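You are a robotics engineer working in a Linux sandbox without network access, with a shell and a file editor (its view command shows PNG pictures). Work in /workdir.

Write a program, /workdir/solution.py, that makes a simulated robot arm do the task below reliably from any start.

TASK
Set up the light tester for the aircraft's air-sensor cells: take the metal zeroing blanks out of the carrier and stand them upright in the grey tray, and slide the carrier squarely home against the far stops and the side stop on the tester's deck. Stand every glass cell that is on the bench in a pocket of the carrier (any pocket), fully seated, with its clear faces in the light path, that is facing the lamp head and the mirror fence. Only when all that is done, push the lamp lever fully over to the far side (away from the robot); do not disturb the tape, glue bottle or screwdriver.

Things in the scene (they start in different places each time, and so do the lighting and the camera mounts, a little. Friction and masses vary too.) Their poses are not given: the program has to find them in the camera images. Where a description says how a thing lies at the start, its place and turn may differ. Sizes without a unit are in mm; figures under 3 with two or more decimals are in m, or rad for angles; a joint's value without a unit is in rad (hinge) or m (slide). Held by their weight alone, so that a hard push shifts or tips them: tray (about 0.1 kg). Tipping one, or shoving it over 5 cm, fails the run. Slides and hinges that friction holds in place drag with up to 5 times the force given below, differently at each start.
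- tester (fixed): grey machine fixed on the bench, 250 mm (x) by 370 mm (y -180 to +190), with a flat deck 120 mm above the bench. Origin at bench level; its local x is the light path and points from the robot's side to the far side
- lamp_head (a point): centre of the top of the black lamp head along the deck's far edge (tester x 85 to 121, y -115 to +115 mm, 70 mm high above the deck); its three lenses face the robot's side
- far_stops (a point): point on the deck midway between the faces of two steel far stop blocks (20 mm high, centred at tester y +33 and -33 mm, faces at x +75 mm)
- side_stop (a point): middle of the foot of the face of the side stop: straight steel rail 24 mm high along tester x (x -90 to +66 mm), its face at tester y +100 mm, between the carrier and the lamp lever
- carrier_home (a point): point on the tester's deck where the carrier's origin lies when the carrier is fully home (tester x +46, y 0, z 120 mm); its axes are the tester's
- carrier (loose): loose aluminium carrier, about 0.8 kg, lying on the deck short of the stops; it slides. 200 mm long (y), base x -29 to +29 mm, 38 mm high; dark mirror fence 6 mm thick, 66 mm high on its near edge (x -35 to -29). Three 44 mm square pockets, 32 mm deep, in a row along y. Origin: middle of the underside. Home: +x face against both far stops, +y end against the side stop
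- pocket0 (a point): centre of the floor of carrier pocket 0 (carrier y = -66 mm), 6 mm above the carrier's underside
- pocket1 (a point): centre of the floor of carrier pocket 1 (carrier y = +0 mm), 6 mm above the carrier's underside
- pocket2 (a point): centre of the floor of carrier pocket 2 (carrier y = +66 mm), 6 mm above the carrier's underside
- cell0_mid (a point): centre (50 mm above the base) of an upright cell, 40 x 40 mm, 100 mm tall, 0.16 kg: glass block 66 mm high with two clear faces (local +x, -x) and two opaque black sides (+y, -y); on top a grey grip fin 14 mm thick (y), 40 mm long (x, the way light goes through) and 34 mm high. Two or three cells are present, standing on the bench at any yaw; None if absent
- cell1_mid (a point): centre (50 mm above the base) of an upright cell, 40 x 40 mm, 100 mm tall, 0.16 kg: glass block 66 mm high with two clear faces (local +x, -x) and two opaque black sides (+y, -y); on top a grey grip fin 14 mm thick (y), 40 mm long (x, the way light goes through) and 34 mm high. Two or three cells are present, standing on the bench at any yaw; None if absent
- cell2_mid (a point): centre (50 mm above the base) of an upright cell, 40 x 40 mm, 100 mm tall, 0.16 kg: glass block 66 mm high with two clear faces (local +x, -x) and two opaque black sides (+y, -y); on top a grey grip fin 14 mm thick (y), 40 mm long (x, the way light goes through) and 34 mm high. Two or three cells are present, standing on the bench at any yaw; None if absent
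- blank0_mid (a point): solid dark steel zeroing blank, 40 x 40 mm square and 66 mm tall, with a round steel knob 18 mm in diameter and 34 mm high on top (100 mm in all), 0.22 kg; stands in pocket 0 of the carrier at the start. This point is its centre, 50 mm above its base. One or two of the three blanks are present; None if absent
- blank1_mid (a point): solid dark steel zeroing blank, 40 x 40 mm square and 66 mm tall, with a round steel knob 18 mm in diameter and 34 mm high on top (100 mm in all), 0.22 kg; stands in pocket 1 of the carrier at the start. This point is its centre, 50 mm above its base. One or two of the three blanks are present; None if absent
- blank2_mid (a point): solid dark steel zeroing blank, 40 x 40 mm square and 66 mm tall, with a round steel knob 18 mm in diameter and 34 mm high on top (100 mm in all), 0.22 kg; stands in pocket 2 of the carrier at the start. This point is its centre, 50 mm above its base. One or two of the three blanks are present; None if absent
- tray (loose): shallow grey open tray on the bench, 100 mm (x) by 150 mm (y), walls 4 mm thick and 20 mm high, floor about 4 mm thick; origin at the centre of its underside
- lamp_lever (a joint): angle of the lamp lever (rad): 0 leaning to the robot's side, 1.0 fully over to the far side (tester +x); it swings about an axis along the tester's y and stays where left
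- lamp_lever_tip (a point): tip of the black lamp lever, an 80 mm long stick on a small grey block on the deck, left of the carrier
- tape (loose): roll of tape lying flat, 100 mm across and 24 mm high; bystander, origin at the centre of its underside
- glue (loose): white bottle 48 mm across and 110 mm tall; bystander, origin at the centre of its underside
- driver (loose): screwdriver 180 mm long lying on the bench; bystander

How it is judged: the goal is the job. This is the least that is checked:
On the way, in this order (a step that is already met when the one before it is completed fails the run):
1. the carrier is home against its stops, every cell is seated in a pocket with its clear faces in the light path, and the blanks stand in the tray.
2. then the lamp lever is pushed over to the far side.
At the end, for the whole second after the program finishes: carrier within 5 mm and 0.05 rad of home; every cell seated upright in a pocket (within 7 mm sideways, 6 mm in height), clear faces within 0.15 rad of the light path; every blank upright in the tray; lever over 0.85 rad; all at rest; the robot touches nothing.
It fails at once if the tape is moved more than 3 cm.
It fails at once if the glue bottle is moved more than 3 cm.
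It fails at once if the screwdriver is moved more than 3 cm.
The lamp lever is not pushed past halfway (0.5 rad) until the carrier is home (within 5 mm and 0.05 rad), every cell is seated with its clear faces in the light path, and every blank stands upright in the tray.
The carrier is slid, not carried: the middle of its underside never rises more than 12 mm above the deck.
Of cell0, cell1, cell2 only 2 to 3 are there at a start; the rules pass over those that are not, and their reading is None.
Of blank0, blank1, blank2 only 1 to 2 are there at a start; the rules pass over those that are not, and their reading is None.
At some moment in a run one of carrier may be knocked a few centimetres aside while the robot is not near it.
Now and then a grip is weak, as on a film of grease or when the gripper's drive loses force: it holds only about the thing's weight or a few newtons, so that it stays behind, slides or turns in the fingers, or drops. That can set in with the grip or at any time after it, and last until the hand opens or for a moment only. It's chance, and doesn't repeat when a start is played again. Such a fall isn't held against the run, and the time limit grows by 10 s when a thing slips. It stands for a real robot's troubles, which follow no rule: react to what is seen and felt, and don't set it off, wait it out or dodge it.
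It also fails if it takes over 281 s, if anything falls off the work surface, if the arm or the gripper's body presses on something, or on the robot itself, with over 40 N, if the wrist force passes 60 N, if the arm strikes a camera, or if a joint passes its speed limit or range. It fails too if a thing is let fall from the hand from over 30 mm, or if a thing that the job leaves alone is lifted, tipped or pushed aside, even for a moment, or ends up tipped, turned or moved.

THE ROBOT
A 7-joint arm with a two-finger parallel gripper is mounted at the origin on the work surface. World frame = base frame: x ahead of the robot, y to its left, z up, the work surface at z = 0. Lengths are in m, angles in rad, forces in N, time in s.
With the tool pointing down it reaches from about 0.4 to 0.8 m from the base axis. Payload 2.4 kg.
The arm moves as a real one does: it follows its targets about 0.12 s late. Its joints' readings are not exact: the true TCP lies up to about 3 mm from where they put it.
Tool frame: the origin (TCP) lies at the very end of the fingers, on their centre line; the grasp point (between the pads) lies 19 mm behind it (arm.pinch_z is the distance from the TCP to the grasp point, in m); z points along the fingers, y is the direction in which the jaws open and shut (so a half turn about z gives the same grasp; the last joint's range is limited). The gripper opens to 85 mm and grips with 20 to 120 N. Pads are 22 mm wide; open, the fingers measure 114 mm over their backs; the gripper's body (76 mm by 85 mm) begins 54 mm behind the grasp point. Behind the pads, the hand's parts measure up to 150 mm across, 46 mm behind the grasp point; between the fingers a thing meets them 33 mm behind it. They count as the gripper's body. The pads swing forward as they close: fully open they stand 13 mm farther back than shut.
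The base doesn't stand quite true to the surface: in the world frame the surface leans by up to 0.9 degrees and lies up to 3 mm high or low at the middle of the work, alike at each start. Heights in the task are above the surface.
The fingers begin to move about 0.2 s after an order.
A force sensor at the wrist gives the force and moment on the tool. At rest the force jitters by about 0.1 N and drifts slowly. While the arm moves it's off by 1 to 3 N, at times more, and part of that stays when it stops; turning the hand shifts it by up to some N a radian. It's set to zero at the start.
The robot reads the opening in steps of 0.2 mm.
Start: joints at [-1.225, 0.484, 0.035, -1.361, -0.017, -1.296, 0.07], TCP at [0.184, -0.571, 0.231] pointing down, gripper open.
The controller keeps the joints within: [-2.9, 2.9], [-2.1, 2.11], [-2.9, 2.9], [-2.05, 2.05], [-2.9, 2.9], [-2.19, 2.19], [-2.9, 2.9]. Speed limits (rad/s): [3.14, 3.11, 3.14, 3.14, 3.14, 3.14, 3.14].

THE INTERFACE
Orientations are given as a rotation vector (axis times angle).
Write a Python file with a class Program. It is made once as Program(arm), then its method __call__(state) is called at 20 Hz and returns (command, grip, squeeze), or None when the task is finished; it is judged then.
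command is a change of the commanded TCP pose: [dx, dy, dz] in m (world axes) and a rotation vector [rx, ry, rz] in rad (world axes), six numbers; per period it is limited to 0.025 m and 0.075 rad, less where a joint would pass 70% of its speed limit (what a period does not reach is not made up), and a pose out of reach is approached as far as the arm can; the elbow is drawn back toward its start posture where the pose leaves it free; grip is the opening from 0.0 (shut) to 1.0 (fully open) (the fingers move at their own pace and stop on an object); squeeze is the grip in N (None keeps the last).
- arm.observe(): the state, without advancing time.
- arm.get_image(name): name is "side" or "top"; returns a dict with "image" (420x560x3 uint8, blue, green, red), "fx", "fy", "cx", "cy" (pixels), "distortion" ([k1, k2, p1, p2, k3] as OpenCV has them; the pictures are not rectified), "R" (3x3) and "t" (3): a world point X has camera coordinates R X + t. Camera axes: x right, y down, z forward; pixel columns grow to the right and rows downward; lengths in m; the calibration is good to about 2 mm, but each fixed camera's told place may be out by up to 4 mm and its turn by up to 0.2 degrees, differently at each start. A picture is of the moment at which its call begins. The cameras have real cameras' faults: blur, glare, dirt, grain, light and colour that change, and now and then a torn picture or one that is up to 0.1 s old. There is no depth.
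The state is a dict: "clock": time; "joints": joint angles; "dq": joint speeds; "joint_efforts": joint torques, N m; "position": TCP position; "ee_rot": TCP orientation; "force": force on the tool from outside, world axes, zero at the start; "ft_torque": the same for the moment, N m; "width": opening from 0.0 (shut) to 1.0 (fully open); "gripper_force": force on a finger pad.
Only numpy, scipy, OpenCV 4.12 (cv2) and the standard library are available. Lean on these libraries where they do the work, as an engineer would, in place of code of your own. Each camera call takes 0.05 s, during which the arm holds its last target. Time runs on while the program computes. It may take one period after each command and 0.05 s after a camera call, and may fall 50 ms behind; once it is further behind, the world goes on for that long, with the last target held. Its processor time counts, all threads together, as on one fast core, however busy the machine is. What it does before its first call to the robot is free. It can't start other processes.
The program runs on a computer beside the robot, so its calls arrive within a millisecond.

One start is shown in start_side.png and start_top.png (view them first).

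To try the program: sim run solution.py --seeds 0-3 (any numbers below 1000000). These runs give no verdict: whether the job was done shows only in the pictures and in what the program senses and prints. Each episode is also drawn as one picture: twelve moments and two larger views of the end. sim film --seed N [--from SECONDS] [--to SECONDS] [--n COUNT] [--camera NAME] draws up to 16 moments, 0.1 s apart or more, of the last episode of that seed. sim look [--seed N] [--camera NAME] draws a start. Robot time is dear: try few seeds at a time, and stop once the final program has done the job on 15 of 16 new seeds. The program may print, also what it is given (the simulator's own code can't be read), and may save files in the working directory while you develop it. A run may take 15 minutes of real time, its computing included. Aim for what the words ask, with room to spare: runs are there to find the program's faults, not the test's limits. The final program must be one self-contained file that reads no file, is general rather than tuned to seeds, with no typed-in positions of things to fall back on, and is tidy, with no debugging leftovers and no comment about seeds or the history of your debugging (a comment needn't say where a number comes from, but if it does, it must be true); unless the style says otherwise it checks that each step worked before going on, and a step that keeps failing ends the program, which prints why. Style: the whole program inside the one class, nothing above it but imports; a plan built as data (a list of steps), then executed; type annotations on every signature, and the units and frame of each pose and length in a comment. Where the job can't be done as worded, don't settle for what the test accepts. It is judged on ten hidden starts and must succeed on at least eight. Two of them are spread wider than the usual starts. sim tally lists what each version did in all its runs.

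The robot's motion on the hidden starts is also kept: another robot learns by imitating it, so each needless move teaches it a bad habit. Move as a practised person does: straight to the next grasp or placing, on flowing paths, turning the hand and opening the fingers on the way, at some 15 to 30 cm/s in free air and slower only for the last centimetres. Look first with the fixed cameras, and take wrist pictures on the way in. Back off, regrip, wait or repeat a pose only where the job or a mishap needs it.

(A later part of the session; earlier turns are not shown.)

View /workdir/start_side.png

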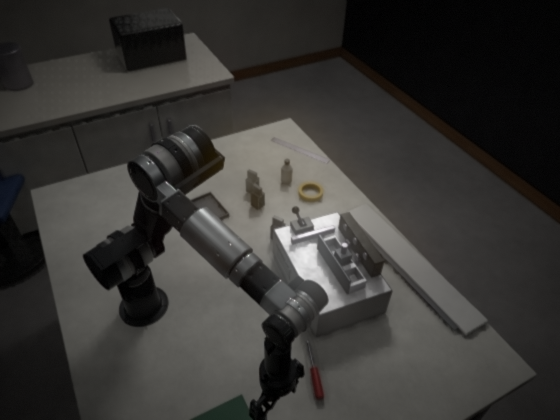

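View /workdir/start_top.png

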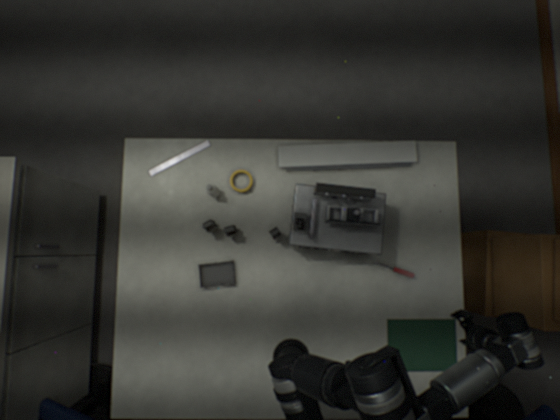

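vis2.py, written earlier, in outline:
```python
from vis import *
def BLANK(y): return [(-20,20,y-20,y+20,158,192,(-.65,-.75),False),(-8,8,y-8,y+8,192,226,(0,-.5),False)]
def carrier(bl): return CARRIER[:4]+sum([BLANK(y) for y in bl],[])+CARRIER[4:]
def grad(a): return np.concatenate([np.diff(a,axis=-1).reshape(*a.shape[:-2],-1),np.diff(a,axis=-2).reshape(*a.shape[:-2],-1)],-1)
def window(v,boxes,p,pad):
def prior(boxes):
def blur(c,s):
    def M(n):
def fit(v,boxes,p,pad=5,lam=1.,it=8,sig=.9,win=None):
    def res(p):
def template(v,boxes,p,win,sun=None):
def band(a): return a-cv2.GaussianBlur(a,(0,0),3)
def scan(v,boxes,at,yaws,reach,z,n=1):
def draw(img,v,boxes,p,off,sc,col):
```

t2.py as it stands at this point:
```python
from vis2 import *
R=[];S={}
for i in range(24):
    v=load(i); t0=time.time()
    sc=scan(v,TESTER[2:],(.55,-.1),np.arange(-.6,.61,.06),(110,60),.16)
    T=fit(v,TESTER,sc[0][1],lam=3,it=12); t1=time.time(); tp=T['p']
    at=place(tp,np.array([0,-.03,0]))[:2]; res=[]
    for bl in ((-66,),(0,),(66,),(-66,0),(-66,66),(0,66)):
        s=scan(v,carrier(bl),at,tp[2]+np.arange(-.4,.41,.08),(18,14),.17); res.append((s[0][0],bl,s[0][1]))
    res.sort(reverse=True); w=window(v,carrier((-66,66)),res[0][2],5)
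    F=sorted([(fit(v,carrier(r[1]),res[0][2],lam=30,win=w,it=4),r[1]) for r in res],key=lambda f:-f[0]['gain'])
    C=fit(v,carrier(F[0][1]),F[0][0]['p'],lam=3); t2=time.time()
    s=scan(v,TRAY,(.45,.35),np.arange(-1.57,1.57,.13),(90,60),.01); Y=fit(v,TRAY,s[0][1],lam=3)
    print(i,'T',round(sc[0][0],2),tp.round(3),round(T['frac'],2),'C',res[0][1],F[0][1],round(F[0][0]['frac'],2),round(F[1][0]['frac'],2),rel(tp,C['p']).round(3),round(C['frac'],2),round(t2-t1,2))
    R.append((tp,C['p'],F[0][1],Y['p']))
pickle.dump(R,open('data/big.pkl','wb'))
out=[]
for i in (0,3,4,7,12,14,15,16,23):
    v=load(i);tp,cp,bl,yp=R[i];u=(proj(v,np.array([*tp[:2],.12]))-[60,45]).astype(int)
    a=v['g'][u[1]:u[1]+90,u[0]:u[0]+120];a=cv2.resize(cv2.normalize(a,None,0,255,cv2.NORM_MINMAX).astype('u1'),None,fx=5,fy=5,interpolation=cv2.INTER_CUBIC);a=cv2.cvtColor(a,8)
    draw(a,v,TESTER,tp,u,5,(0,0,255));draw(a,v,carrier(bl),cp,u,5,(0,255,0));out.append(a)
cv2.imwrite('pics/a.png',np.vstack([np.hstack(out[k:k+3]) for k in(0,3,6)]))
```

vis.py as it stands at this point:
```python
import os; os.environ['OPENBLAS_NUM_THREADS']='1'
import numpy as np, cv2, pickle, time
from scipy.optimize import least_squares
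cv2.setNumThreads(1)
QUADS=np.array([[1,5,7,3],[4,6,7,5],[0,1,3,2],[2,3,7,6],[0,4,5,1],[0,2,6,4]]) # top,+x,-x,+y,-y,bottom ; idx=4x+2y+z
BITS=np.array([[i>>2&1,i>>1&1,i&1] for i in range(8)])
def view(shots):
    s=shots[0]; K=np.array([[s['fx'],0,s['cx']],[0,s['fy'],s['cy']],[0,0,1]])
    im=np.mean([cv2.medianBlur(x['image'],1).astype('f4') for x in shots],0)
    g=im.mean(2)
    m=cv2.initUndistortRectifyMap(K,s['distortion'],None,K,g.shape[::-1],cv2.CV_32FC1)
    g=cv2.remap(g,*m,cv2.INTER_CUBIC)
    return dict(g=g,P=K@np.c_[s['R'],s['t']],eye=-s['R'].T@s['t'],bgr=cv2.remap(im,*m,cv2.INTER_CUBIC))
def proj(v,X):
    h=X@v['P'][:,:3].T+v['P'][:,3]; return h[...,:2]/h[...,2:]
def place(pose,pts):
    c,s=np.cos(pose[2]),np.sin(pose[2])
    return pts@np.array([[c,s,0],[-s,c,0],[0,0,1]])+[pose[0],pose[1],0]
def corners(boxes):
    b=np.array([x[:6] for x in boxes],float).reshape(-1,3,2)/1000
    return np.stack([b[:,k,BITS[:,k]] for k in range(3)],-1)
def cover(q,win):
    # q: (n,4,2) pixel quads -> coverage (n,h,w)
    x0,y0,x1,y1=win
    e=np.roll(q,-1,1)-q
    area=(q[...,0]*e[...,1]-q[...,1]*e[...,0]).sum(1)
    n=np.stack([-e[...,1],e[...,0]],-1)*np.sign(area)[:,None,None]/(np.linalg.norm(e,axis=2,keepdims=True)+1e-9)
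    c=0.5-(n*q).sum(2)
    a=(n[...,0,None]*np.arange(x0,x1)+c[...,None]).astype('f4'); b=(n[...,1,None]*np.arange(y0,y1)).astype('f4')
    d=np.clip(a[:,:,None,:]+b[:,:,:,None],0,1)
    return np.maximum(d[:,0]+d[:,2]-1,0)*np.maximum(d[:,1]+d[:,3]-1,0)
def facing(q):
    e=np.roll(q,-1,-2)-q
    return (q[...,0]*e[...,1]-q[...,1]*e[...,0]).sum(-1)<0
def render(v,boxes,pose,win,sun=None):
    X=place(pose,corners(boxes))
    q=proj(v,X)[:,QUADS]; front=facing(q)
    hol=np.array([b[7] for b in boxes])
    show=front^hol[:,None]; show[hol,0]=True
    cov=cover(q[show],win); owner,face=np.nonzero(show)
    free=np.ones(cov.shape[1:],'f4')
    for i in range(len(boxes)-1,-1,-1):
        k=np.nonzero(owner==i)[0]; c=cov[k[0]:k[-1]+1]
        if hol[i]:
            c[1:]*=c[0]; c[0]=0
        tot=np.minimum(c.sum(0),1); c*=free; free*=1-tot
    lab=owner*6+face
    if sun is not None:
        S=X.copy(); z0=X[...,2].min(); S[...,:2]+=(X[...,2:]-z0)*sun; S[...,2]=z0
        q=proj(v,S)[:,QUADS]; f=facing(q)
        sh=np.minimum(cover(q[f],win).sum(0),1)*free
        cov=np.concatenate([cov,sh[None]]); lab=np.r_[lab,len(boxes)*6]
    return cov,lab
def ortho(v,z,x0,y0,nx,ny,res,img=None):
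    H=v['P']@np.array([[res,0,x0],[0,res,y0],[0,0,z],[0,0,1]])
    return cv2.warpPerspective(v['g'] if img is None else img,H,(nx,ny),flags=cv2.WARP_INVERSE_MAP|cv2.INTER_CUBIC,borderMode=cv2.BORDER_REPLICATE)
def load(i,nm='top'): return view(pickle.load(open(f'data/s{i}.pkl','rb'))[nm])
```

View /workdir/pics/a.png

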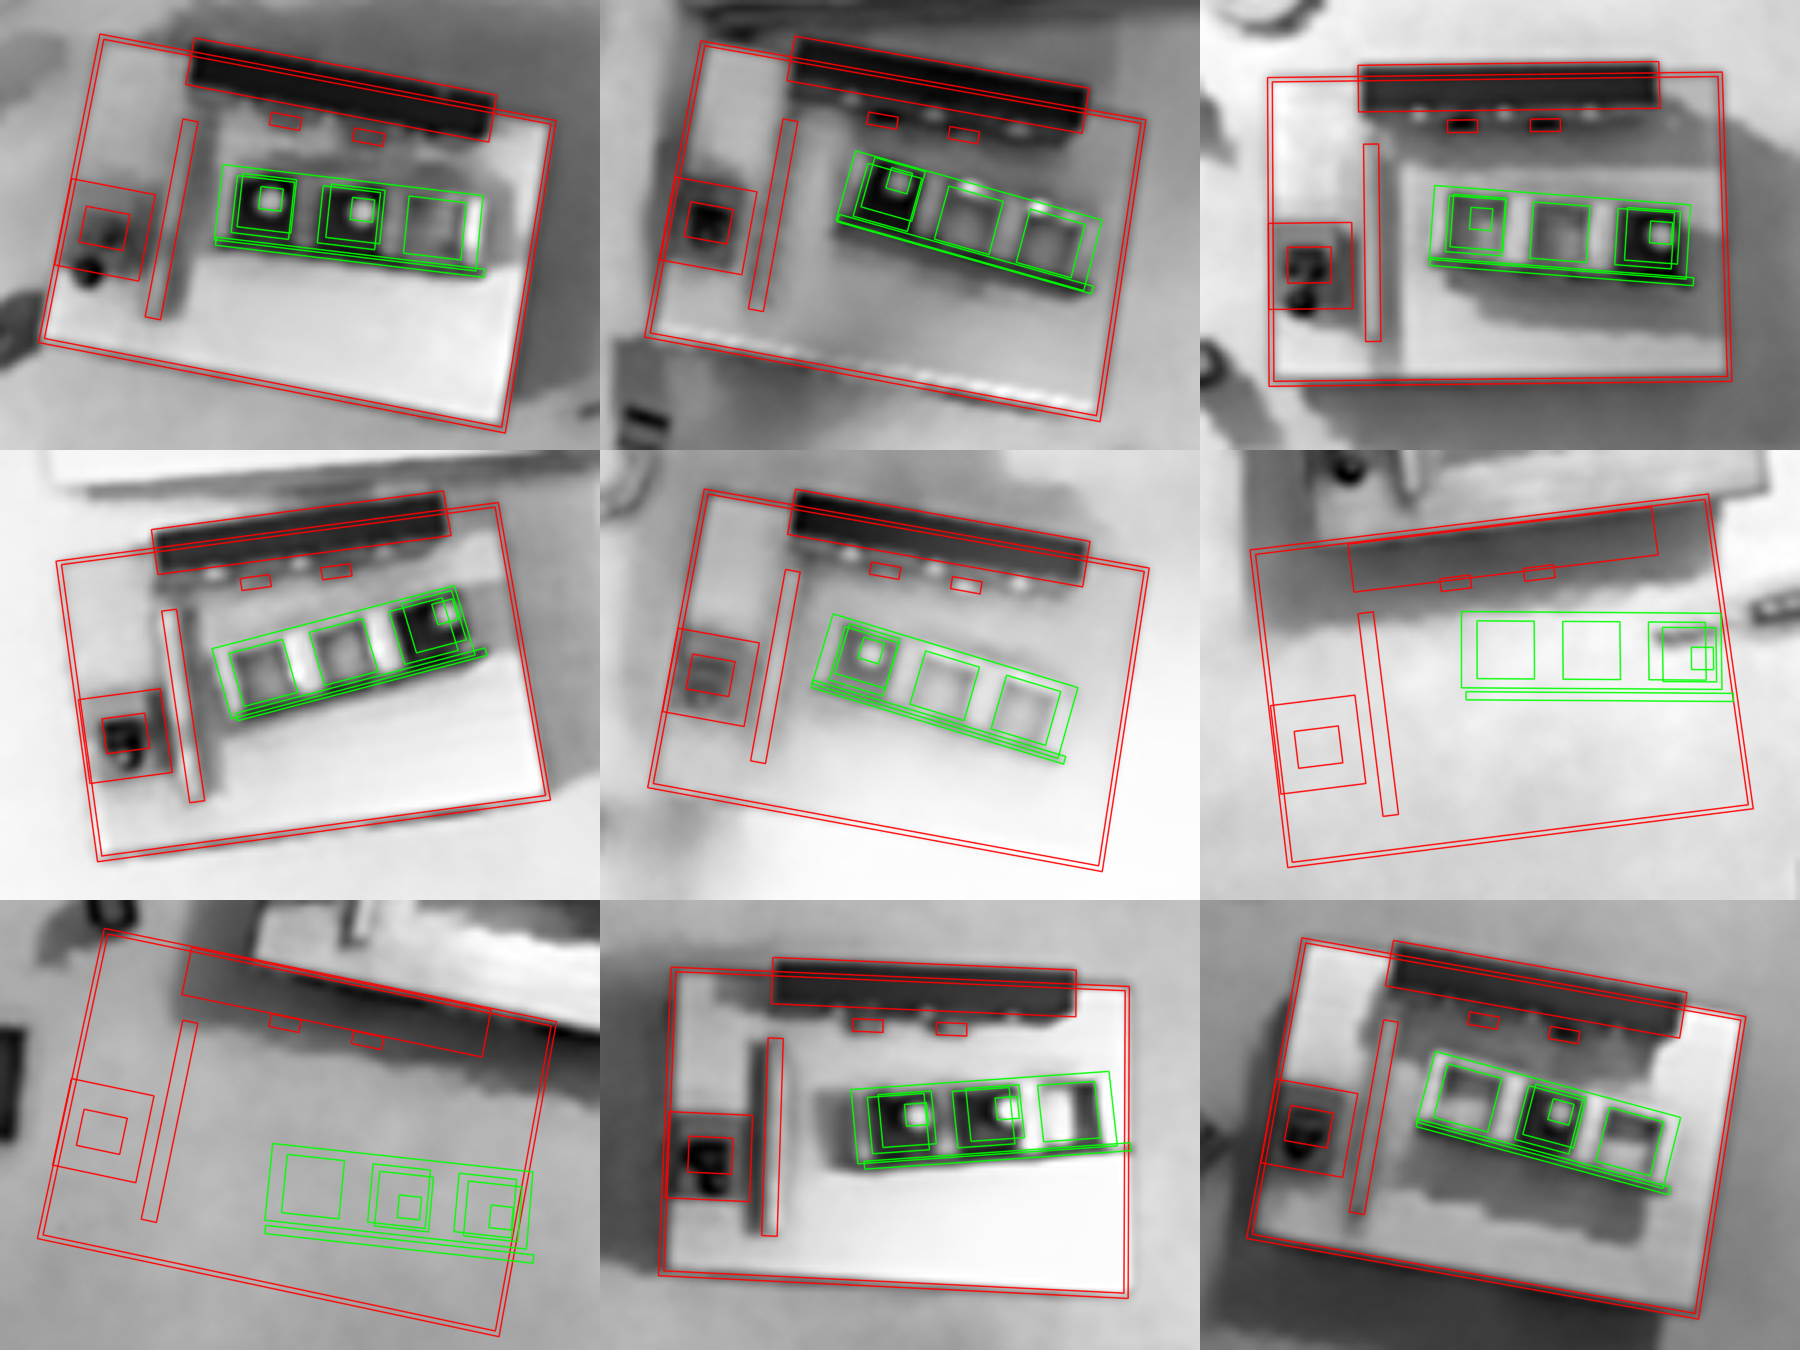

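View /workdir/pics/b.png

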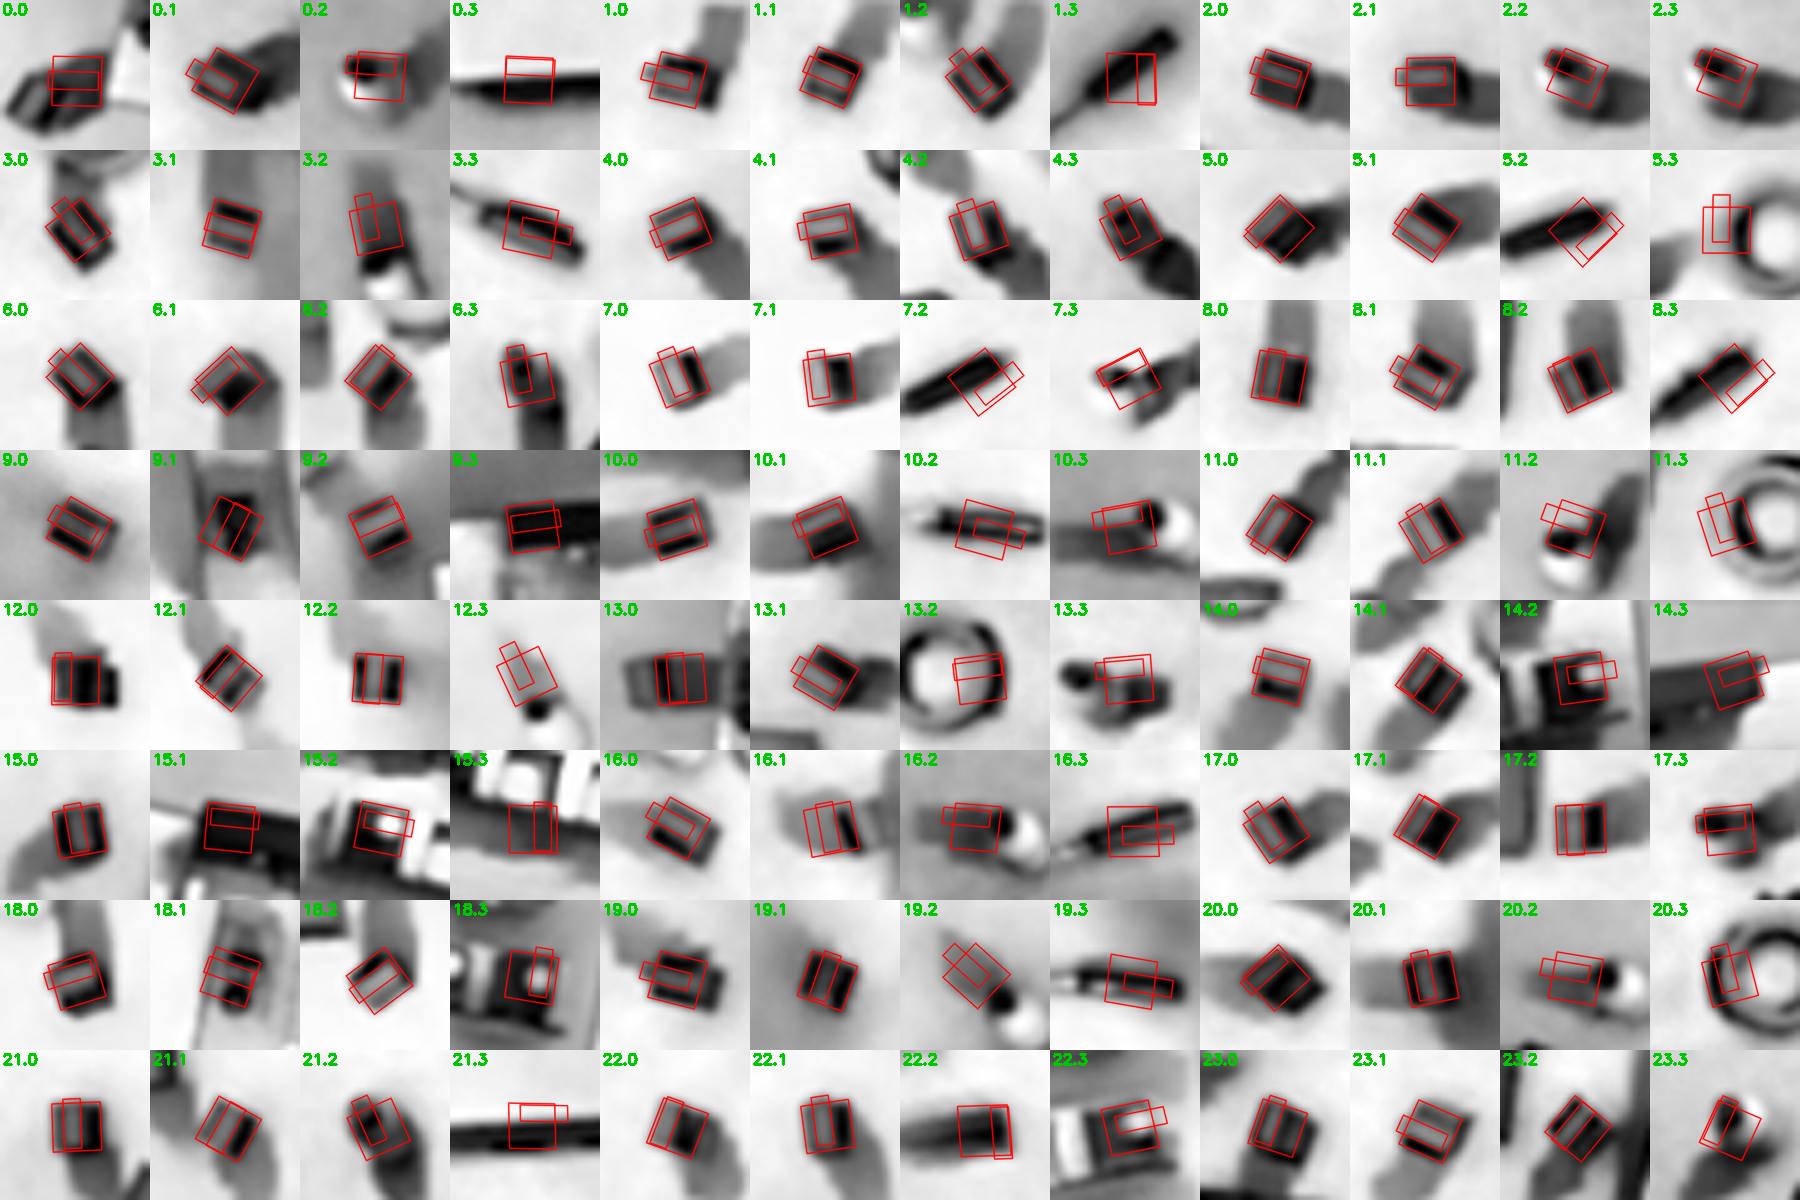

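```bash
cd /workdir; sed -i 's/g=im.mean(2)/g=im.min(2)/' vis.py
cat >> vis2.py <<'E'
from scipy.ndimage import maximum_filter
CELL[:]=[(-20,20,-20,20,0,66,(-.8,-.68),False),(-20,20,-7,7,66,100,(-.45,-.7),False)]
def sob(a): return np.dstack([cv2.Sobel(a,-1,1,0,scale=1/8),cv2.Sobel(a,-1,0,1,scale=1/8)])
def back(v,u,z):
    h=np.linalg.solve(v['P']@np.array([[1,0,0],[0,1,0],[0,0,z],[0,0,1]]),np.c_[u,np.ones(len(u))].T); return (h[:2]/h[2]).T
def scan2(v,boxes,spots,reach,yaws,n,soft=.03,apart=.03):
    if 'G' not in v: v['G']=sob(np.log(v['g']+10))
    G=v['G']; G=G/np.sqrt(np.sqrt((G**2).sum(2,keepdims=True))+soft); E=(G**2).sum(2)
    z=corners(boxes)[...,2].max()*.5+corners(boxes)[...,2].min()*.5; out=[]
    for at in spots:
        best=None; u0=proj(v,np.array([*at,z]))
        for yaw in yaws:
            p=(*at,yaw); w=window(v,boxes,p,3)
            if w[0]<=reach or w[1]<=reach or w[2]+reach>=G.shape[1] or w[3]+reach>=G.shape[0]: continue
            c,l=render(v,boxes,p,w); T=sob(np.log(1.1+cv2.GaussianBlur(np.tensordot(prior(boxes)[l].astype('f4'),c,1),(0,0),.9)))
            T/=np.sqrt(np.sqrt((T**2).sum(2,keepdims=True))+soft); T/=np.linalg.norm(T)
            M=cv2.dilate(c.sum(0),np.ones((3,3)))
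            sl=np.s_[w[1]-reach:w[3]+reach,w[0]-reach:w[2]+reach]
            r=cv2.matchTemplate(G[sl],T,cv2.TM_CCORR)/np.sqrt(cv2.matchTemplate(E[sl],M,cv2.TM_CCORR)+M.sum()*.002)
            if best is None: best,arg=r,np.full(r.shape,yaw)
            else: arg[r>best]=yaw; best=np.maximum(best,r)
        if best is None: continue
        r,c=np.nonzero(best==maximum_filter(best,5))
        xy=back(v,u0+np.c_[c,r]-reach,z)
        out+=[(best[a,b],np.r_[q,arg[a,b]]) for a,b,q in zip(r,c,xy)]
    out.sort(key=lambda o:-o[0]); keep=[]
    for o in out:
        if all(np.hypot(*(o[1]-k[1])[:2])>apart for k in keep): keep.append(o)
        if len(keep)==n: break
    return keep
E
cat > t2.py <<'E'
from vis2 import *
import sys
R=[];S={};N=len([f for f in os.listdir('data') if f[0]=='s' and f[1].isdigit()])
for i in range(N):
    v=load(i); t0=time.time()
    sc=scan2(v,TESTER[-1:],[(.55,y) for y in(-.25,.1)],55,np.arange(-.6,.61,.06),3)
    T=fit(v,TESTER,sc[0][1],lam=3,it=12); t1=time.time(); tp=T['p']
    at=place(tp,np.array([0,-.03,0]))[:2]; res=[]
    for bl in ((-66,),(0,),(66,),(-66,0),(-66,66),(0,66)):
        s=scan2(v,carrier(bl),[at],16,tp[2]+np.arange(-.4,.41,.08),1); res.append((s[0][0],bl,s[0][1]))
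    res.sort(key=lambda r:-r[0]); 
    C=fit(v,carrier(res[0][1]),res[0][2],lam=3); t2=time.time()
    # knob-vs-shoulder contrast
    kn=[]
    for y in(-.066,0,.066):
        ring=np.array([[a*.015,y+b*.015,.192] for a in(-1,0,1) for b in(-1,0,1) if a or b]); 
        def smp(P): u=proj(v,place(C['p'],P)).astype('f4'); return cv2.remap(v['g'],u[None,:,0],u[None,:,1],1)[0]
        kn.append(np.log(smp(np.array([[0,y,.226]]))[0]/np.median(smp(ring))))
    s=scan2(v,TRAY,[(.5,y) for y in (-.4,0,.4)],60,np.arange(-1.57,1.57,.13),2); Y=fit(v,TRAY,s[0][1],lam=3)
    print(i,'T',[round(float(s[0]),2) for s in sc],tp.round(3),round(T['frac'],2),'C',res[0][1],'%.2f %.2f'%(res[0][0],res[1][0]),np.round(kn,2),rel(tp,C['p']).round(3),'Y %.2f %.2f'%(s[0][0],s[1][0]),np.diff([t0,t1,t2,time.time()]).round(2))
    R.append((tp,C['p'],res[0][1],Y['p']))
pickle.dump(R,open('data/big.pkl','wb'))
E
python3 t2.py
cat > t3.py <<'E'
from vis2 import *
B=pickle.load(open('data/big.pkl','rb')); tiles=[]; S={}; OUT=[]
def local(v,f):
    w=f['win']; c=f['c']; M=cv2.dilate(c[:-1].sum(0),np.ones((3,3)))
    a=sob(np.tensordot(f['sv'].astype('f4'),blur(c,.9),1)); b=sob(v['g'][w[1]:w[3],w[0]:w[2]].copy())
    return 1-(((a-b)**2).sum(2)*M).sum()/((b**2).sum(2)*M).sum()
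for i in range(len(B)):
    v=load(i); tp,cp,bl,yp=B[i]; t0=time.time()
    spots=[(x,y) for x in np.arange(.28,.81,.13) for y in np.arange(-.6,.66,.13) if .25<np.hypot(x,y)<.9]
    cand=[]
    for m,p in scan2(v,CELL,spots,17,np.arange(0,3.14,np.pi/12),40):
        a=rel(tp,p); b=rel(yp,p)
        if abs(a[0])<.14 and -.195<a[1]<.205 or abs(b[0])<.06 and abs(b[1])<.085: continue
        cand.append((m,p))
    cand=cand[:6]; t1=time.time()
    best=(-1,)
    for ang in np.arange(0,6.28,np.pi/8):
        sun=.75*np.array([np.cos(ang),np.sin(ang)])
        g=sum(fit(v,CELL,np.r_[r[1],sun],it=0,pad=18,lam=10)['frac'] for r in cand[:2])
        if g>best[0]: best=(g,sun)
    sun=np.mean([fit(v,CELL,np.r_[r[1],best[1]],it=6,pad=22,lam=10)['p'][3:] for r in cand[:2]],0)
    line=''
    for n,(m,p0) in enumerate(cand[:5]):
        w=window(v,CELL,p0,3)
        F=sorted([fit(v,CELL,np.r_[p0[:2],p0[2]+a,sun],win=w,lam=3,it=6) for a in np.arange(2)*np.pi/2],key=lambda f:-f['gain'])
        f=F[0]; s=f['s']
        line+=' | %.2f L%.2f/%.2f fin%.2f %s'%(m,local(v,f),local(v,F[1]),(s[6]-s[0])/f['k'],'*' if abs(np.sin(f['p'][2]-p0[2]))>.4 else ' ')
        if n<4:
            u=(proj(v,np.array([*f['p'][:2],.06]))-15).astype(int)
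            a=v['g'][u[1]:u[1]+30,u[0]:u[0]+30];a=cv2.resize(cv2.normalize(a,None,0,255,cv2.NORM_MINMAX).astype('u1'),None,fx=5,fy=5,interpolation=cv2.INTER_CUBIC);a=cv2.cvtColor(a,8)
            draw(a,v,CELL,f['p'],u,5,(0,0,255));cv2.putText(a,f'{i}.{n}',(2,14),0,.5,(0,200,0),2);tiles.append(a)
    while len(tiles)%4: tiles.append(tiles[-1]*0)
    print('%2d'%i,line,'t %.2f %.2f'%(t1-t0,time.time()-t1))
for j in range(0,len(tiles),96): cv2.imwrite(f'pics/c{j//96}.png',np.vstack([np.hstack(tiles[k:k+12]) for k in range(j,j+96,12)]))
E
python3 t3.py
```

View /workdir/pics/c0.png

```text
0 T [0.83, 0.63, 0.6] [ 0.501 -0.092 -0.196] 0.32 C (0, 66) 0.77 0.73 [-0.04  0.88  0.97] [ 0.013 -0.027  0.07 ] Y 0.80 0.51 [0.15 0.17 0.21]
1 T [0.91, 0.76, 0.72] [ 0.545 -0.206  0.176] 0.31 C (-66,) 0.73 0.64 [ 0.77 -0.18 -0.16] [-0.    -0.042 -0.018] Y 0.91 0.50 [0.18 0.19 0.21]
2 T [0.8, 0.63, 0.58] [ 0.576 -0.216 -0.174] 0.44 C (-66,) 0.62 0.59 [ 0.89 -0.3  -0.34] [ 0.008 -0.035 -0.123] Y 1.00 0.59 [0.22 0.19 0.21]
3 T [0.73, 0.63, 0.56] [ 0.596 -0.123 -0.17 ] 0.3 C (66,) 0.67 0.58 [-0.29 -0.2   1.03] [ 0.009 -0.046 -0.099] Y 0.94 0.59 [0.15 0.19 0.2 ]
4 T [0.69, 0.58, 0.57] [ 0.511 -0.042  0.035] 0.34 C (-66,) 0.71 0.69 [0.96 0.05 0.12] [-0.007 -0.041 -0.093] Y 0.85 0.56 [0.16 0.17 0.2 ]
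5 T [0.82, 0.66, 0.6] [ 0.538 -0.132 -0.091] 0.42 C (-66, 0) 0.62 0.62 [ 0.91  0.94 -0.02] [-0.009 -0.042 -0.131] Y 0.97 0.60 [0.16 0.18 0.2 ]
6 T [0.8, 0.64, 0.6] [ 0.523 -0.113 -0.11 ] 0.39 C (-66, 66) 0.70 0.62 [ 0.87 -0.33  1.  ] [-0.001 -0.027  0.102] Y 0.92 0.73 [0.15 0.2  0.21]
7 T [0.75, 0.59, 0.59] [ 0.619 -0.146  0.109] 0.32 C (-66,) 0.74 0.64 [ 0.78 -0.23 -0.2 ] [ 0.011 -0.025  0.123] Y 0.89 0.52 [0.16 0.19 0.21]
8 T [0.72, 0.57, 0.56] [ 0.555 -0.234 -0.047] 0.35 C (-66, 0) 0.63 0.58 [ 0.91  0.8  -0.32] [ 0.02  -0.037 -0.055] Y 0.87 0.56 [0.14 0.19 0.21]
9 T [0.75, 0.6, 0.47] [ 0.492 -0.124  0.104] 0.27 C (0, 66) 0.61 0.57 [0.02 1.18 1.28] [ 0.015 -0.044 -0.028] Y 0.94 0.57 [0.15 0.2  0.22]
10 T [0.77, 0.64, 0.6] [ 0.543  0.007 -0.125] 0.33 C (-66,) 0.67 0.62 [ 0.81 -0.19 -0.17] [ 0.    -0.046 -0.113] Y 0.98 0.51 [0.14 0.18 0.2 ]
11 T [0.86, 0.65, 0.58] [ 0.514 -0.077 -0.14 ] 0.3 C (-66, 66) 0.68 0.64 [0.8  0.22 0.8 ] [ 0.005 -0.048  0.109] Y 0.90 0.51 [0.15 0.2  0.2 ]
12 T [0.73, 0.57, 0.57] [ 0.533 -0.087 -0.189] 0.39 C (66,) 0.60 0.55 [-0.09 -0.07  0.22] [-0.005 -0.027 -0.115] Y 0.91 0.52 [0.16 0.19 0.21]
13 T [0.86, 0.73, 0.69] [ 0.501 -0.051 -0.098] 0.33 C (0,) 0.71 0.66 [-0.02  0.75  0.13] [-0.007 -0.027 -0.144] Y 0.83 0.51 [0.14 0.18 0.2 ]
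14 T [0.7, 0.69, 0.58] [ 0.337 -0.221  0.172] 0.09 C (66,) 0.39 0.39 [ 0.   -0.04  0.03] [ 0.052 -0.098  0.066] Y 0.96 0.53 [0.26 0.21 0.21]
15 T [0.79, 0.62, 0.6] [ 0.537 -0.159 -0.173] 0.25 C (66,) 0.72 0.60 [-0.54 -0.46  0.82] [ 0.004 -0.051 -0.055] Y 1.00 0.54 [0.15 0.17 0.2 ]
16 T [0.9, 0.7, 0.68] [ 0.515 -0.21  -0.065] 0.33 C (0, 66) 0.60 0.58 [-0.26  0.85  0.86] [ 0.008 -0.053  0.111] Y 0.95 0.56 [0.14 0.19 0.19]
17 T [0.79, 0.62, 0.62] [ 0.549 -0.269 -0.055] 0.35 C (-66,) 0.69 0.60 [ 0.88  0.19 -0.1 ] [-0.002 -0.043  0.039] Y 0.99 0.52 [0.14 0.18 0.2 ]
18 T [0.65, 0.63, 0.62] [ 0.559 -0.104 -0.163] 0.14 C (-66, 0) 0.58 0.54 [ 0.91  0.94 -0.21] [ 0.022 -0.038  0.018] Y 0.83 0.59 [0.16 0.17 0.2 ]
19 T [0.8, 0.68, 0.56] [ 0.544 -0.218  0.01 ] 0.3 C (66,) 0.55 0.47 [0.24 0.09 0.94] [ 0.002 -0.053  0.154] Y 0.95 0.54 [0.16 0.19 0.2 ]
20 T [0.9, 0.79, 0.68] [ 0.53  -0.025 -0.169] 0.43 C (-66,) 0.75 0.71 [ 0.66 -0.16  0.16] [-0.002 -0.032  0.007] Y 1.00 0.56 [0.14 0.17 0.2 ]
21 T [0.76, 0.63, 0.59] [ 0.497 -0.212 -0.165] 0.39 C (66,) 0.67 0.57 [-0.03 -0.32  0.8 ] [ 0.01  -0.026 -0.127] Y 0.93 0.55 [0.15 0.19 0.21]
22 T [0.72, 0.66, 0.63] [ 0.35  -0.106  0.065] 0.26 C (0,) 0.14 0.13 [-0.   -0.    0.01] [-0.038 -0.08   0.416] Y 0.88 0.73 [0.16 0.21 0.2 ]
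23 T [0.82, 0.57, 0.55] [ 0.52  -0.066 -0.157] 0.38 C (0,) 0.73 0.64 [-0.46  0.74 -0.08] [ 0.008 -0.03  -0.089] Y 0.82 0.63 [0.15 0.18 0.18]
 0  | 0.87 L0.95/0.80 fin0.33   | 0.87 L0.92/0.81 fin0.32   | 0.85 L0.94/0.72 fin0.41   | 0.70 L0.62/0.40 fin0.40   | 0.68 L0.60/0.50 fin-0.17 * t 0.47 0.21
 1  | 0.90 L0.89/0.80 fin0.38   | 0.89 L0.92/0.78 fin0.37   | 0.88 L0.88/0.77 fin0.28   | 0.73 L0.50/0.48 fin0.49   | 0.71 L0.61/0.50 fin0.85   t 0.49 0.22
 2  | 0.91 L0.94/0.85 fin0.26   | 0.91 L0.92/0.80 fin0.28   | 0.77 L0.72/0.72 fin0.14   | 0.74 L0.59/0.59 fin0.26   | 0.71 L0.78/0.64 fin-0.29   t 0.47 0.22
 3  | 0.98 L0.88/0.67 fin0.46   | 0.93 L0.94/0.83 fin0.34   | 0.82 L0.73/0.69 fin-0.01   | 0.78 L0.72/0.54 fin0.10 * | 0.71 L0.49/0.28 fin0.72   t 0.48 0.22
 4  | 0.93 L0.94/0.71 fin0.42   | 0.89 L0.88/0.67 fin0.52   | 0.89 L0.89/0.64 fin0.50   | 0.83 L0.81/0.82 fin0.17 * | 0.74 L0.72/0.62 fin0.60   t 0.51 0.22
 5  | 0.92 L0.93/0.77 fin0.33   | 0.91 L0.90/0.75 fin0.24   | 0.67 L0.53/0.36 fin0.65   | 0.65 L0.33/0.29 fin0.64   | 0.62 L0.72/0.67 fin0.05 * t 0.50 0.23
 6  | 0.92 L0.91/0.78 fin0.31   | 0.91 L0.91/0.66 fin0.33   | 0.89 L0.90/0.70 fin0.39   | 0.76 L0.81/0.68 fin-0.18 * | 0.69 L0.44/0.35 fin0.59   t 0.52 0.24
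 7  | 0.90 L0.82/0.59 fin0.48   | 0.89 L0.83/0.64 fin0.47   | 0.67 L0.55/0.53 fin0.24   | 0.67 L0.32/0.30 fin0.44   | 0.66 L0.41/0.37 fin0.63   t 0.51 0.23
 8  | 0.98 L0.94/0.83 fin0.31   | 0.91 L0.94/0.75 fin0.30   | 0.91 L0.91/0.72 fin0.38   | 0.71 L0.56/0.53 fin0.60   | 0.70 L0.57/0.53 fin0.23   t 0.50 0.21
 9  | 0.92 L0.87/0.72 fin0.45   | 0.80 L0.81/0.38 fin1.23   | 0.76 L0.69/0.68 fin0.16   | 0.69 L0.47/0.39 fin0.66   | 0.62 L0.32/0.25 fin0.34   t 0.49 0.21
10  | 0.94 L0.91/0.78 fin0.38   | 0.90 L0.77/0.59 fin0.44   | 0.81 L0.46/0.41 fin0.54   | 0.74 L0.80/0.62 fin0.32   | 0.70 L0.43/0.29 fin0.50   t 0.49 0.22
11  | 0.95 L0.93/0.79 fin0.35   | 0.87 L0.78/0.52 fin0.58   | 0.73 L0.43/0.32 fin0.62   | 0.61 L0.38/0.22 fin0.19 * | 0.61 L0.37/0.37 fin0.76   t 0.44 0.21
12  | 0.91 L0.88/0.75 fin0.17   | 0.90 L0.87/0.65 fin0.57   | 0.87 L0.77/0.75 fin0.35   | 0.73 L0.77/0.72 fin-0.04 * | 0.67 L0.54/0.51 fin-0.08 * t 0.46 0.20
13  | 0.90 L0.86/0.69 fin0.38   | 0.89 L0.88/0.70 fin0.40   | 0.82 L0.77/0.64 fin0.21   | 0.71 L0.52/0.43 fin-0.21 * | 0.69 L0.61/0.57 fin0.16   t 0.47 0.21
14  | 0.89 L0.90/0.72 fin0.43   | 0.86 L0.94/0.81 fin0.22   | 0.82 L0.62/0.64 fin0.13   | 0.73 L0.53/0.42 fin0.14   | 0.71 L0.36/0.32 fin0.18   t 0.46 0.20
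15  | 0.94 L0.93/0.80 fin0.34   | 0.90 L0.93/0.82 fin0.32   | 0.74 L0.50/0.46 fin0.05   | 0.72 L0.72/0.66 fin0.09 * | 0.70 L0.65/0.59 fin0.19 * t 0.48 0.20
16  | 0.95 L0.93/0.78 fin0.41   | 0.77 L0.65/0.58 fin0.30   | 0.77 L0.56/0.50 fin0.11   | 0.71 L0.44/0.42 fin0.27   | 0.69 L0.42/0.43 fin0.22   t 0.48 0.22
17  | 0.94 L0.94/0.79 fin0.30   | 0.89 L0.94/0.78 fin0.34   | 0.87 L0.90/0.72 fin0.37   | 0.69 L0.74/0.56 fin-0.27 * | 0.68 L0.37/0.33 fin0.65   t 0.48 0.23
18  | 0.88 L0.92/0.80 fin0.40   | 0.85 L0.81/0.63 fin0.45   | 0.76 L0.59/0.58 fin0.32   | 0.67 L0.54/0.43 fin0.10 * | 0.65 L0.34/0.31 fin0.06 * t 0.48 0.22
19  | 0.95 L0.90/0.79 fin0.37   | 0.94 L0.93/0.82 fin0.31   | 0.79 L0.70/0.69 fin0.08 * | 0.74 L0.53/0.50 fin0.33   | 0.67 L0.38/0.46 fin0.76   t 0.47 0.23
20  | 0.91 L0.93/0.86 fin0.22   | 0.83 L0.68/0.56 fin0.50   | 0.71 L0.68/0.68 fin-0.00 * | 0.68 L0.53/0.48 fin0.08 * | 0.66 L0.60/0.55 fin0.08   t 0.49 0.21
21  | 0.96 L0.91/0.79 fin0.32   | 0.92 L0.81/0.60 fin0.42   | 0.82 L0.75/0.65 fin0.11 * | 0.70 L0.47/0.43 fin0.74   | 0.67 L0.43/0.40 fin0.37 * t 0.47 0.19
22  | 0.92 L0.91/0.76 fin0.33   | 0.90 L0.91/0.71 fin0.36   | 0.81 L0.84/0.69 fin-0.00 * | 0.78 L0.47/0.60 fin0.20   | 0.76 L0.54/0.51 fin0.60   t 0.47 0.21
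23  | 0.90 L0.87/0.69 fin0.50   | 0.82 L0.92/0.79 fin0.26   | 0.81 L0.71/0.59 fin0.36   | 0.75 L0.66/0.63 fin0.16 * | 0.69 L0.68/0.59 fin-0.04 * t 0.47 0.22
```

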